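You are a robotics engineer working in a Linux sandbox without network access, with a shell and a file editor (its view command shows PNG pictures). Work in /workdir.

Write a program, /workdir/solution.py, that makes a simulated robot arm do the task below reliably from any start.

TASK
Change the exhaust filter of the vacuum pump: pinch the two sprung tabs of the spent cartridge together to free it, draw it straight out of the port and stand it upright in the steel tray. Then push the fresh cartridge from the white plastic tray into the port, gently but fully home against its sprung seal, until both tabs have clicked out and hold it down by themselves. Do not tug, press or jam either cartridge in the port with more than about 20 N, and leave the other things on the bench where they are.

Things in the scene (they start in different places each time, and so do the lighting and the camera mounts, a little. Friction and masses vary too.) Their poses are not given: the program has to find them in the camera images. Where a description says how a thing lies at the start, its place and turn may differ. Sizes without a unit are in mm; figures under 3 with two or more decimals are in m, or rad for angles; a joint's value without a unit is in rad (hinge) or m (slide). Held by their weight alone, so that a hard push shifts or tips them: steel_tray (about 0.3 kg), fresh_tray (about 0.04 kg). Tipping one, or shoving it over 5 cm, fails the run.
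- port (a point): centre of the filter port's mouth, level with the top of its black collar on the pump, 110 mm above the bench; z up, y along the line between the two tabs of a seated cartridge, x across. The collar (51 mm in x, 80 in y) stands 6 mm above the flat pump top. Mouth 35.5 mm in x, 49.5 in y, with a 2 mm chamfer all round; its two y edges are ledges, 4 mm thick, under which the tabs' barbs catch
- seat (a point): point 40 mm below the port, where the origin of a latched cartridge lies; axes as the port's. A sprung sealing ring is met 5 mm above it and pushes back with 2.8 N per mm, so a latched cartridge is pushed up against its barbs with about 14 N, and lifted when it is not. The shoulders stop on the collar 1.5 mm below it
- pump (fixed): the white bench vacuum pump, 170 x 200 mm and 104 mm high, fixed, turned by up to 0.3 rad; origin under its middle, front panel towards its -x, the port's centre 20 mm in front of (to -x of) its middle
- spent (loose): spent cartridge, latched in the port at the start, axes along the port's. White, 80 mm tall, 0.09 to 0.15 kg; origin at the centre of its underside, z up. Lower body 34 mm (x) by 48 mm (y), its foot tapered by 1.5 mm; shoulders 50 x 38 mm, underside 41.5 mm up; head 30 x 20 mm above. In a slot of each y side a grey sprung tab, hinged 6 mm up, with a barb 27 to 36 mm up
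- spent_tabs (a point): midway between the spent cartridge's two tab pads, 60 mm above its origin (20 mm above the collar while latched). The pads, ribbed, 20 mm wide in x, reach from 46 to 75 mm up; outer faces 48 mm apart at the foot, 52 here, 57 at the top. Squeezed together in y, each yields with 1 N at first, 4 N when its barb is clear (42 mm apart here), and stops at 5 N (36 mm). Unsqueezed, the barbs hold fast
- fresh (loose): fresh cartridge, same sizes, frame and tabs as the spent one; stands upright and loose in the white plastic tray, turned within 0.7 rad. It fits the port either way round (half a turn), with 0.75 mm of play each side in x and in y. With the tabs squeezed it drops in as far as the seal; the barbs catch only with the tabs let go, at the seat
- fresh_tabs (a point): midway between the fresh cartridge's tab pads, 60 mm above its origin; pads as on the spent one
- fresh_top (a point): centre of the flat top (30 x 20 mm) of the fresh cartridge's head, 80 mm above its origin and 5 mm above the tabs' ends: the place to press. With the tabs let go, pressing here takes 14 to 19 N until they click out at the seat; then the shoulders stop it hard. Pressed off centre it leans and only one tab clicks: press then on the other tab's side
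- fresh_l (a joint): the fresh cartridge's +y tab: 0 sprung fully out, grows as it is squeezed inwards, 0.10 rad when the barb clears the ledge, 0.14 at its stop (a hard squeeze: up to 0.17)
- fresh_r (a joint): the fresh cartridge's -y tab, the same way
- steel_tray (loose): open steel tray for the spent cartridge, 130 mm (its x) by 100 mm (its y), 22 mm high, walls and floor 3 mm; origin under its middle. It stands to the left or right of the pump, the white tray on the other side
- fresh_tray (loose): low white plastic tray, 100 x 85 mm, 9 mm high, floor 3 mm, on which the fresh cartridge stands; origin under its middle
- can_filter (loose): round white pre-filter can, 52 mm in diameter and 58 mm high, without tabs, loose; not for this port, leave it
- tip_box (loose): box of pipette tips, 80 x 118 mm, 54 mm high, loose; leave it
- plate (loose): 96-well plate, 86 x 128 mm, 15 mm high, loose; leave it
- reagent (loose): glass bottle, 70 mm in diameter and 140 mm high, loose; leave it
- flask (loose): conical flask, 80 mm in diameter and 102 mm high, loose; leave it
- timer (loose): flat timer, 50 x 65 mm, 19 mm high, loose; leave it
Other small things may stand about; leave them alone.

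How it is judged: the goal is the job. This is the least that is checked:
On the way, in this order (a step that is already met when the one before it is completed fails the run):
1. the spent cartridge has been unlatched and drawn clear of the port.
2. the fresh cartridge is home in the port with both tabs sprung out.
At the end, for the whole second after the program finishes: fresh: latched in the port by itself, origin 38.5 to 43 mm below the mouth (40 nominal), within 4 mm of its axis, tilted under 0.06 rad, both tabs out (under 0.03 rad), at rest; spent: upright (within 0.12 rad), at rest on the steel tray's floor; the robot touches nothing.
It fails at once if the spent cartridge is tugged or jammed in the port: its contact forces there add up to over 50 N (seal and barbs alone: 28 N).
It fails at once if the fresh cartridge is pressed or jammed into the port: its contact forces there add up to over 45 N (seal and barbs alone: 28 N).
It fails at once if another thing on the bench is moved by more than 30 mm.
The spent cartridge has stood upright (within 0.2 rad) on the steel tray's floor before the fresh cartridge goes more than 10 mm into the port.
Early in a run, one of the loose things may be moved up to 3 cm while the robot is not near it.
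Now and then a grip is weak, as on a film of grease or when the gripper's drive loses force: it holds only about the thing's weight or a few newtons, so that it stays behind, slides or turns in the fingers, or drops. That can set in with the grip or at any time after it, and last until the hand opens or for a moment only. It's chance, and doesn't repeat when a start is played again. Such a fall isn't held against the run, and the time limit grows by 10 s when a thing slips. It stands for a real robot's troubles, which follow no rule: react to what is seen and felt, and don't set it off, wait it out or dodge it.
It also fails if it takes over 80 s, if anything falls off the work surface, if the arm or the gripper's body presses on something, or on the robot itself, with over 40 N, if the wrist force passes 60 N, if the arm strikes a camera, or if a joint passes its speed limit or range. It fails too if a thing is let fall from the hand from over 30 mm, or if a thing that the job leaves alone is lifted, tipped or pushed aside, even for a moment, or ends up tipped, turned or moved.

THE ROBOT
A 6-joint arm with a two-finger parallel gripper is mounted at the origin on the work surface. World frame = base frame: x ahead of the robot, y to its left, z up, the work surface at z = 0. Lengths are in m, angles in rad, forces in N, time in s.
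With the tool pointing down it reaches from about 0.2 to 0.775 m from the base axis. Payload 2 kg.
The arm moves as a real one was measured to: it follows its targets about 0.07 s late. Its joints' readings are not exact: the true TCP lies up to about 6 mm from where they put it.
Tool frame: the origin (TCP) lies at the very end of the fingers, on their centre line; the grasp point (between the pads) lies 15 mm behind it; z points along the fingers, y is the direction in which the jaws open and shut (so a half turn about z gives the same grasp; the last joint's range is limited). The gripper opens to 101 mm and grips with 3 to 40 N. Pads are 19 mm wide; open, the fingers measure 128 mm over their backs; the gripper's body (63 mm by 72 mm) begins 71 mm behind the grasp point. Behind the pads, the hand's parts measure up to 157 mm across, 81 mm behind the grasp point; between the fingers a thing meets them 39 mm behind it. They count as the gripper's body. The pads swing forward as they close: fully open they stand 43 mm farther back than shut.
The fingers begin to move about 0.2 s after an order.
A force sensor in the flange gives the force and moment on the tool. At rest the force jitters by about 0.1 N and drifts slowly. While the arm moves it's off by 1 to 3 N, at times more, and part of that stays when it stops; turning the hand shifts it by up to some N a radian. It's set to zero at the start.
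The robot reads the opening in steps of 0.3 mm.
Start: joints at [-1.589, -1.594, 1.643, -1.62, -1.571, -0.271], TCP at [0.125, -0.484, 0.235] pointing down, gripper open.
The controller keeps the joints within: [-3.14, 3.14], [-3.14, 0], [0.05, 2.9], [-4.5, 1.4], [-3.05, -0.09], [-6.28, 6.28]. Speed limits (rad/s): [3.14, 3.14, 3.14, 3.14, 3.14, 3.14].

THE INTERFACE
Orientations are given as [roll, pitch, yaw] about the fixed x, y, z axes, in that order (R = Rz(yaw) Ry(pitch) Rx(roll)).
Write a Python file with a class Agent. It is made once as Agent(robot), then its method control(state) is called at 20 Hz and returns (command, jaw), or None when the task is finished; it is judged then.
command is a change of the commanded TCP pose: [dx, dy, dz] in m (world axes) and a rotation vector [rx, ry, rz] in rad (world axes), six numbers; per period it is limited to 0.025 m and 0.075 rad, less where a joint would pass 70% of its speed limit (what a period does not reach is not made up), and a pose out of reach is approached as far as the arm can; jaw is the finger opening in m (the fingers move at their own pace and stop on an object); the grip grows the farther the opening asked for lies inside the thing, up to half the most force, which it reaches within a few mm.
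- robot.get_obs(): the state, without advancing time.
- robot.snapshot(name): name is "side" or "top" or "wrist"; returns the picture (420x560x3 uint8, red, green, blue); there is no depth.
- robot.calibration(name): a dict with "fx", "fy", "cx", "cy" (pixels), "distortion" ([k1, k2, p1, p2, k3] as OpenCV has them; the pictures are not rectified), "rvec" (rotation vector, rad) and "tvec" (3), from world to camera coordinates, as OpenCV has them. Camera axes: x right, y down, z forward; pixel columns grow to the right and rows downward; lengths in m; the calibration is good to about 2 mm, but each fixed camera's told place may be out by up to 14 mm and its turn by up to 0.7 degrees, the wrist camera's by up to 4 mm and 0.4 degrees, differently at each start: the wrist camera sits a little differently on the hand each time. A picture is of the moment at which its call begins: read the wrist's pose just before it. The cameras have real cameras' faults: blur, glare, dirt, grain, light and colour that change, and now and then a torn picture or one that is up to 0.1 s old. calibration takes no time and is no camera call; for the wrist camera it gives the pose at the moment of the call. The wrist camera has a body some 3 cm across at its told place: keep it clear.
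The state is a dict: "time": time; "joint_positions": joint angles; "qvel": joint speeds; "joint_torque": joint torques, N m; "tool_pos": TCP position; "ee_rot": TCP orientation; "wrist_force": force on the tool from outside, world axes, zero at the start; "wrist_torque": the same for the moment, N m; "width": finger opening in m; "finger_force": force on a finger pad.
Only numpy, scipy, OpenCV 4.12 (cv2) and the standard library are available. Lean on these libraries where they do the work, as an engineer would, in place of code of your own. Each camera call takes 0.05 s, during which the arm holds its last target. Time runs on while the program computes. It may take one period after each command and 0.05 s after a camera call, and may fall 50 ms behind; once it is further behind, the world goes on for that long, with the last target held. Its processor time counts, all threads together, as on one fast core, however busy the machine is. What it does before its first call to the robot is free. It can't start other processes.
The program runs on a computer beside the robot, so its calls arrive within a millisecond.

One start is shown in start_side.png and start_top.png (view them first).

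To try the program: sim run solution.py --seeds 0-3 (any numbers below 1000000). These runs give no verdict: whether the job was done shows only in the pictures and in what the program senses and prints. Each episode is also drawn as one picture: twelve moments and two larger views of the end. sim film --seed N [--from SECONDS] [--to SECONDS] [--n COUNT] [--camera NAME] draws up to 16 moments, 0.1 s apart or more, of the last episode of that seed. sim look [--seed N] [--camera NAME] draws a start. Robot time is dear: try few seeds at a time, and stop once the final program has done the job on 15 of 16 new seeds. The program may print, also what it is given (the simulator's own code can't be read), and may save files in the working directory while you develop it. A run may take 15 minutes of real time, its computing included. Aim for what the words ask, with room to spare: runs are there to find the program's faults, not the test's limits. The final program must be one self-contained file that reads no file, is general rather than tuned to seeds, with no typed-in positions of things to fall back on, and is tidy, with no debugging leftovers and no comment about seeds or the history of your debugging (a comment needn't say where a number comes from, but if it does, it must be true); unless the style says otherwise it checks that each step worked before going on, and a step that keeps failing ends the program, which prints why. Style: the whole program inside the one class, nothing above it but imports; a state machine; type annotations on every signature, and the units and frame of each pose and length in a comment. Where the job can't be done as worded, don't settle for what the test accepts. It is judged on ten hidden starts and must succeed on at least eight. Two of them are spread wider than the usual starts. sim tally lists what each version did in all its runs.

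View /workdir/start_side.png

View /workdir/start_top.png

```bash
cd /workdir; ls -la; sim --help; nproc; python3 -c "import cv2,scipy,numpy;print(cv2.__version__,scipy.__version__,numpy.__version__)"
```

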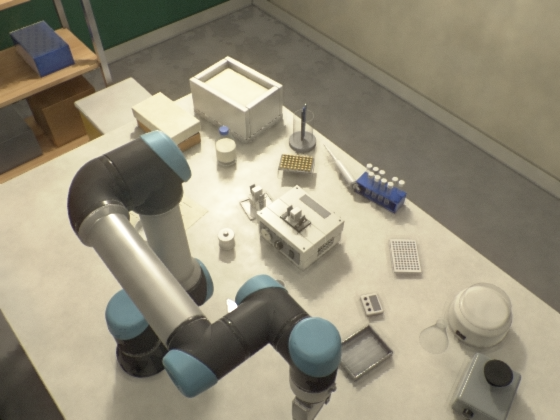

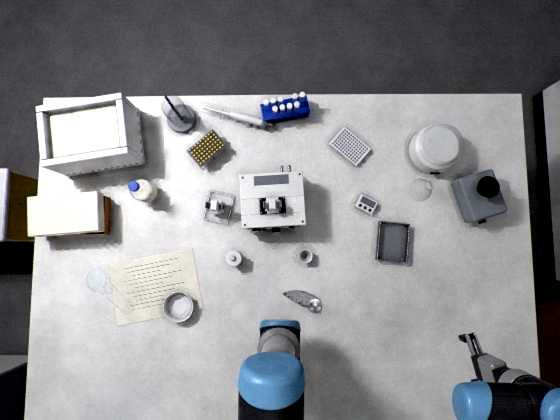

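```text
total 660
drwxr-xr-x  3 agent agent   4096 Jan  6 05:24 .
drwxr-xr-x 23 root  root    4096 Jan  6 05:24 ..
drwxr-xr-x  2 agent agent   4096 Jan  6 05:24 pics
-rw-r--r--  1 agent agent 308773 Jan  1  1970 start_side.png
-rw-r--r--  1 agent agent 351829 Jan  1  1970 start_top.png
usage: sim [-h] {run,look,film,tally} ...

positional arguments:
  {run,look,film,tally}

options:
  -h, --help            show this help message and exit
4
4.12.0 1.16.1 2.3.5
```

```bash
cd /workdir; for c in run look film tally; do sim $c --help; done; ls pics; sim tally
```

```bash
cd /workdir; for s in 1 2 3 4 5 6; do sim look --seed $s --camera top; done; sim look --seed 1 --camera wrist; ls -R .
```

```text
usage: sim run [-h] [--seeds SEEDS] [--film] program

positional arguments:
  program

options:
  -h, --help     show this help message and exit
  --seeds SEEDS
  --film
usage: sim look [-h] [--seed SEED] [--camera CAMERA]

options:
  -h, --help       show this help message and exit
  --seed SEED
  --camera CAMERA
usage: sim film [-h] [--seed SEED] [--from START] [--to STOP] [--n N]
                [--camera CAMERA]

options:
  -h, --help       show this help message and exit
  --seed SEED
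  --from START
  --to STOP
  --n N
  --camera CAMERA
usage: sim tally [-h] [program]

positional arguments:
  program

options:
  -h, --help  show this help message and exit
no runs yet
```

```text
picture: /workdir/pics/look_1.png
picture: /workdir/pics/look_2.png
picture: /workdir/pics/look_3.png
picture: /workdir/pics/look_4.png
picture: /workdir/pics/look_5.png
picture: /workdir/pics/look_6.png
picture: /workdir/pics/look_7.png
.:
pics
start_side.png
start_top.png

./pics:
look_1.png
look_2.png
look_3.png
look_4.png
look_5.png
look_6.png
look_7.png
```

```bash
cd /workdir; python3 -c "
import cv2,numpy as np
I=[cv2.imread(f'pics/look_{i}.png') for i in range(1,8)]
print([i.shape for i in I])
cv2.imwrite('m.png',np.vstack([np.hstack(I[:3]),np.hstack(I[3:6])]))"
```

View /workdir/m.png

View /workdir/pics/look_7.png

```text
[(420, 560, 3), (420, 560, 3), (420, 560, 3), (420, 560, 3), (420, 560, 3), (420, 560, 3), (420, 560, 3)]
```

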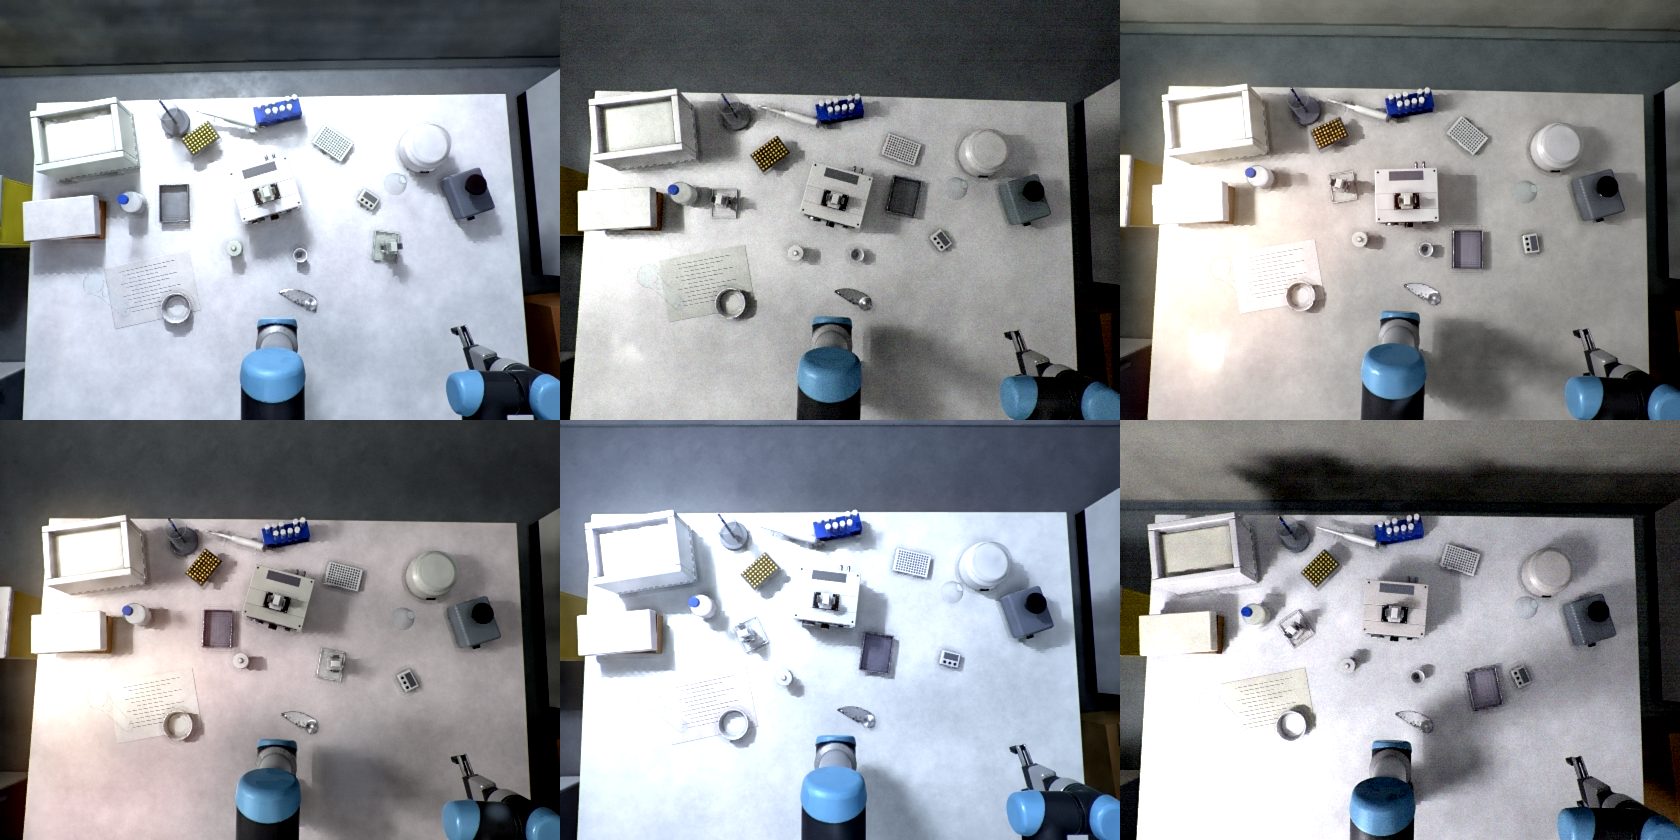

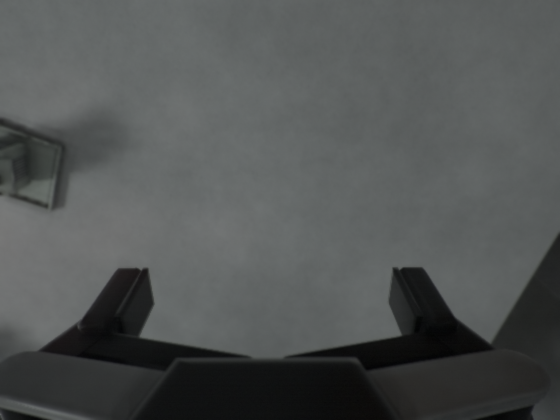

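```bash
mkdir -p /workdir/dev /workdir/data; cd /workdir; cat > dev/probe0.py <<'E'
import numpy as np, pickle, cv2
from scipy.spatial.transform import Rotation as Rot
class Agent:
    def __init__(s, robot):
        s.r=robot
    def control(s, st):
        np.set_printoptions(precision=4,suppress=True)
        print(st)
        R=Rot.from_euler('xyz',st['ee_rot']).as_matrix(); print(R)
        d={}
        for n in ('top','side','wrist'):
            c=s.r.calibration(n); print(n,c)
            Rc=cv2.Rodrigues(np.array(c['rvec'],float))[0]; p=-Rc.T@np.array(c['tvec'])
            print(p, Rc.T)
            if n=='wrist': print('in tool',R.T@(p-st['tool_pos']),R.T@Rc.T)
            d[n]=(c,s.r.snapshot(n))
        import time
        pickle.dump(d,open(f'/workdir/data/p0_{int(time.time()*1000)}.pkl','wb'))
        return None
E
sim run dev/probe0.py --seeds 1; ls data
```

```text
seed 1: ran (1.45 s)
  peaks (forces smoothed over 0.04 s; joint_speed as a share of its limit): {'wrist_N': 0.03, 'joint_speed': 0.0}
  printed:
    {'time': 0.0, 'joint_positions': array([-1.5893, -1.5939,  1.6434, -1.6203, -1.5708, -0.2713]), 'qvel': array([-0.0004,  0.0005, -0.0017, -0.0005,  0.0021,  0.0016]), 'joint_torque': array([  0.0053, -21.3279, -22.534 ,  -2.4157,   0.0053,   0.004 ]), 'tool_pos': array([ 0.1251, -0.4841,  0.235 ]), 'ee_rot': array([ 3.1416, -0.    , -1.318 ]), 'wrist_force': array([0., 0., 0.]), 'wrist_torque': array([0.0112, 0.0075, 0.0042]), 'finger_force': 0.0, 'width': 0.100804}
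    [[ 0.2501 -0.9682 -0.    ]
     [-0.9682 -0.2501 -0.    ]
     [ 0.      0.     -1.    ]]
    top {'fx': 376.80125, 'fy': 376.74, 'cx': 274.90625, 'cy': 213.9625, 'distortion': array([-0.0498,  0.0519, -0.0003,  0.0008, -0.0152]), 'rvec': array([ 2.1458, -2.1897,  0.0984]), 'tvec': array([0.0246, 0.5139, 1.2443])}
    [0.3902 0.0065 1.2887] [[-0.0198 -0.995   0.0978]
     [-0.9998  0.0205  0.0061]
     [-0.0081 -0.0976 -0.9952]]
    side {'fx': 532.7, 'fy': 532.7, 'cx': 286.03333333333336, 'cy': 223.96666666666667, 'distortion': array([-0.0193,  0.    ,  0.    ,  0.    ,  0.    ]), 'rvec': array([ 2.3159, -0.9136,  0.2969]), 'tvec': array([-0.3786,  0.332 ,  1.3996])}
    [-0.1219 -0.726   1.2925] [[ 0.735  -0.5375  0.4134]
     [-0.6778 -0.5658  0.4695]
     [-0.0185 -0.6253 -0.7801]]
    wrist {'fx': 370.06666666666666, 'fy': 370.06666666666666, 'cx': 279.15, 'cy': 204.13333333333333, 'distortion': array([0.0232, 0.    , 0.    , 0.    , 0.    ]), 'rvec': array([-0.3819,  2.9941,  0.6504]), 'tvec': array([-0.0002,  0.3702,  0.6182])}
    [ 0.1489 -0.5743  0.4089] [[-0.968  -0.2283 -0.1043]
     [-0.251   0.8808  0.4015]
     [ 0.0002  0.4149 -0.9099]]
    in tool [ 0.0933 -0.0005 -0.1739] [[ 0.001  -0.9099 -0.4149]
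     [ 1.      0.0008  0.0006]
     [-0.0002 -0.4149  0.9099]]
1 run
p0_1799213226772.pkl
```

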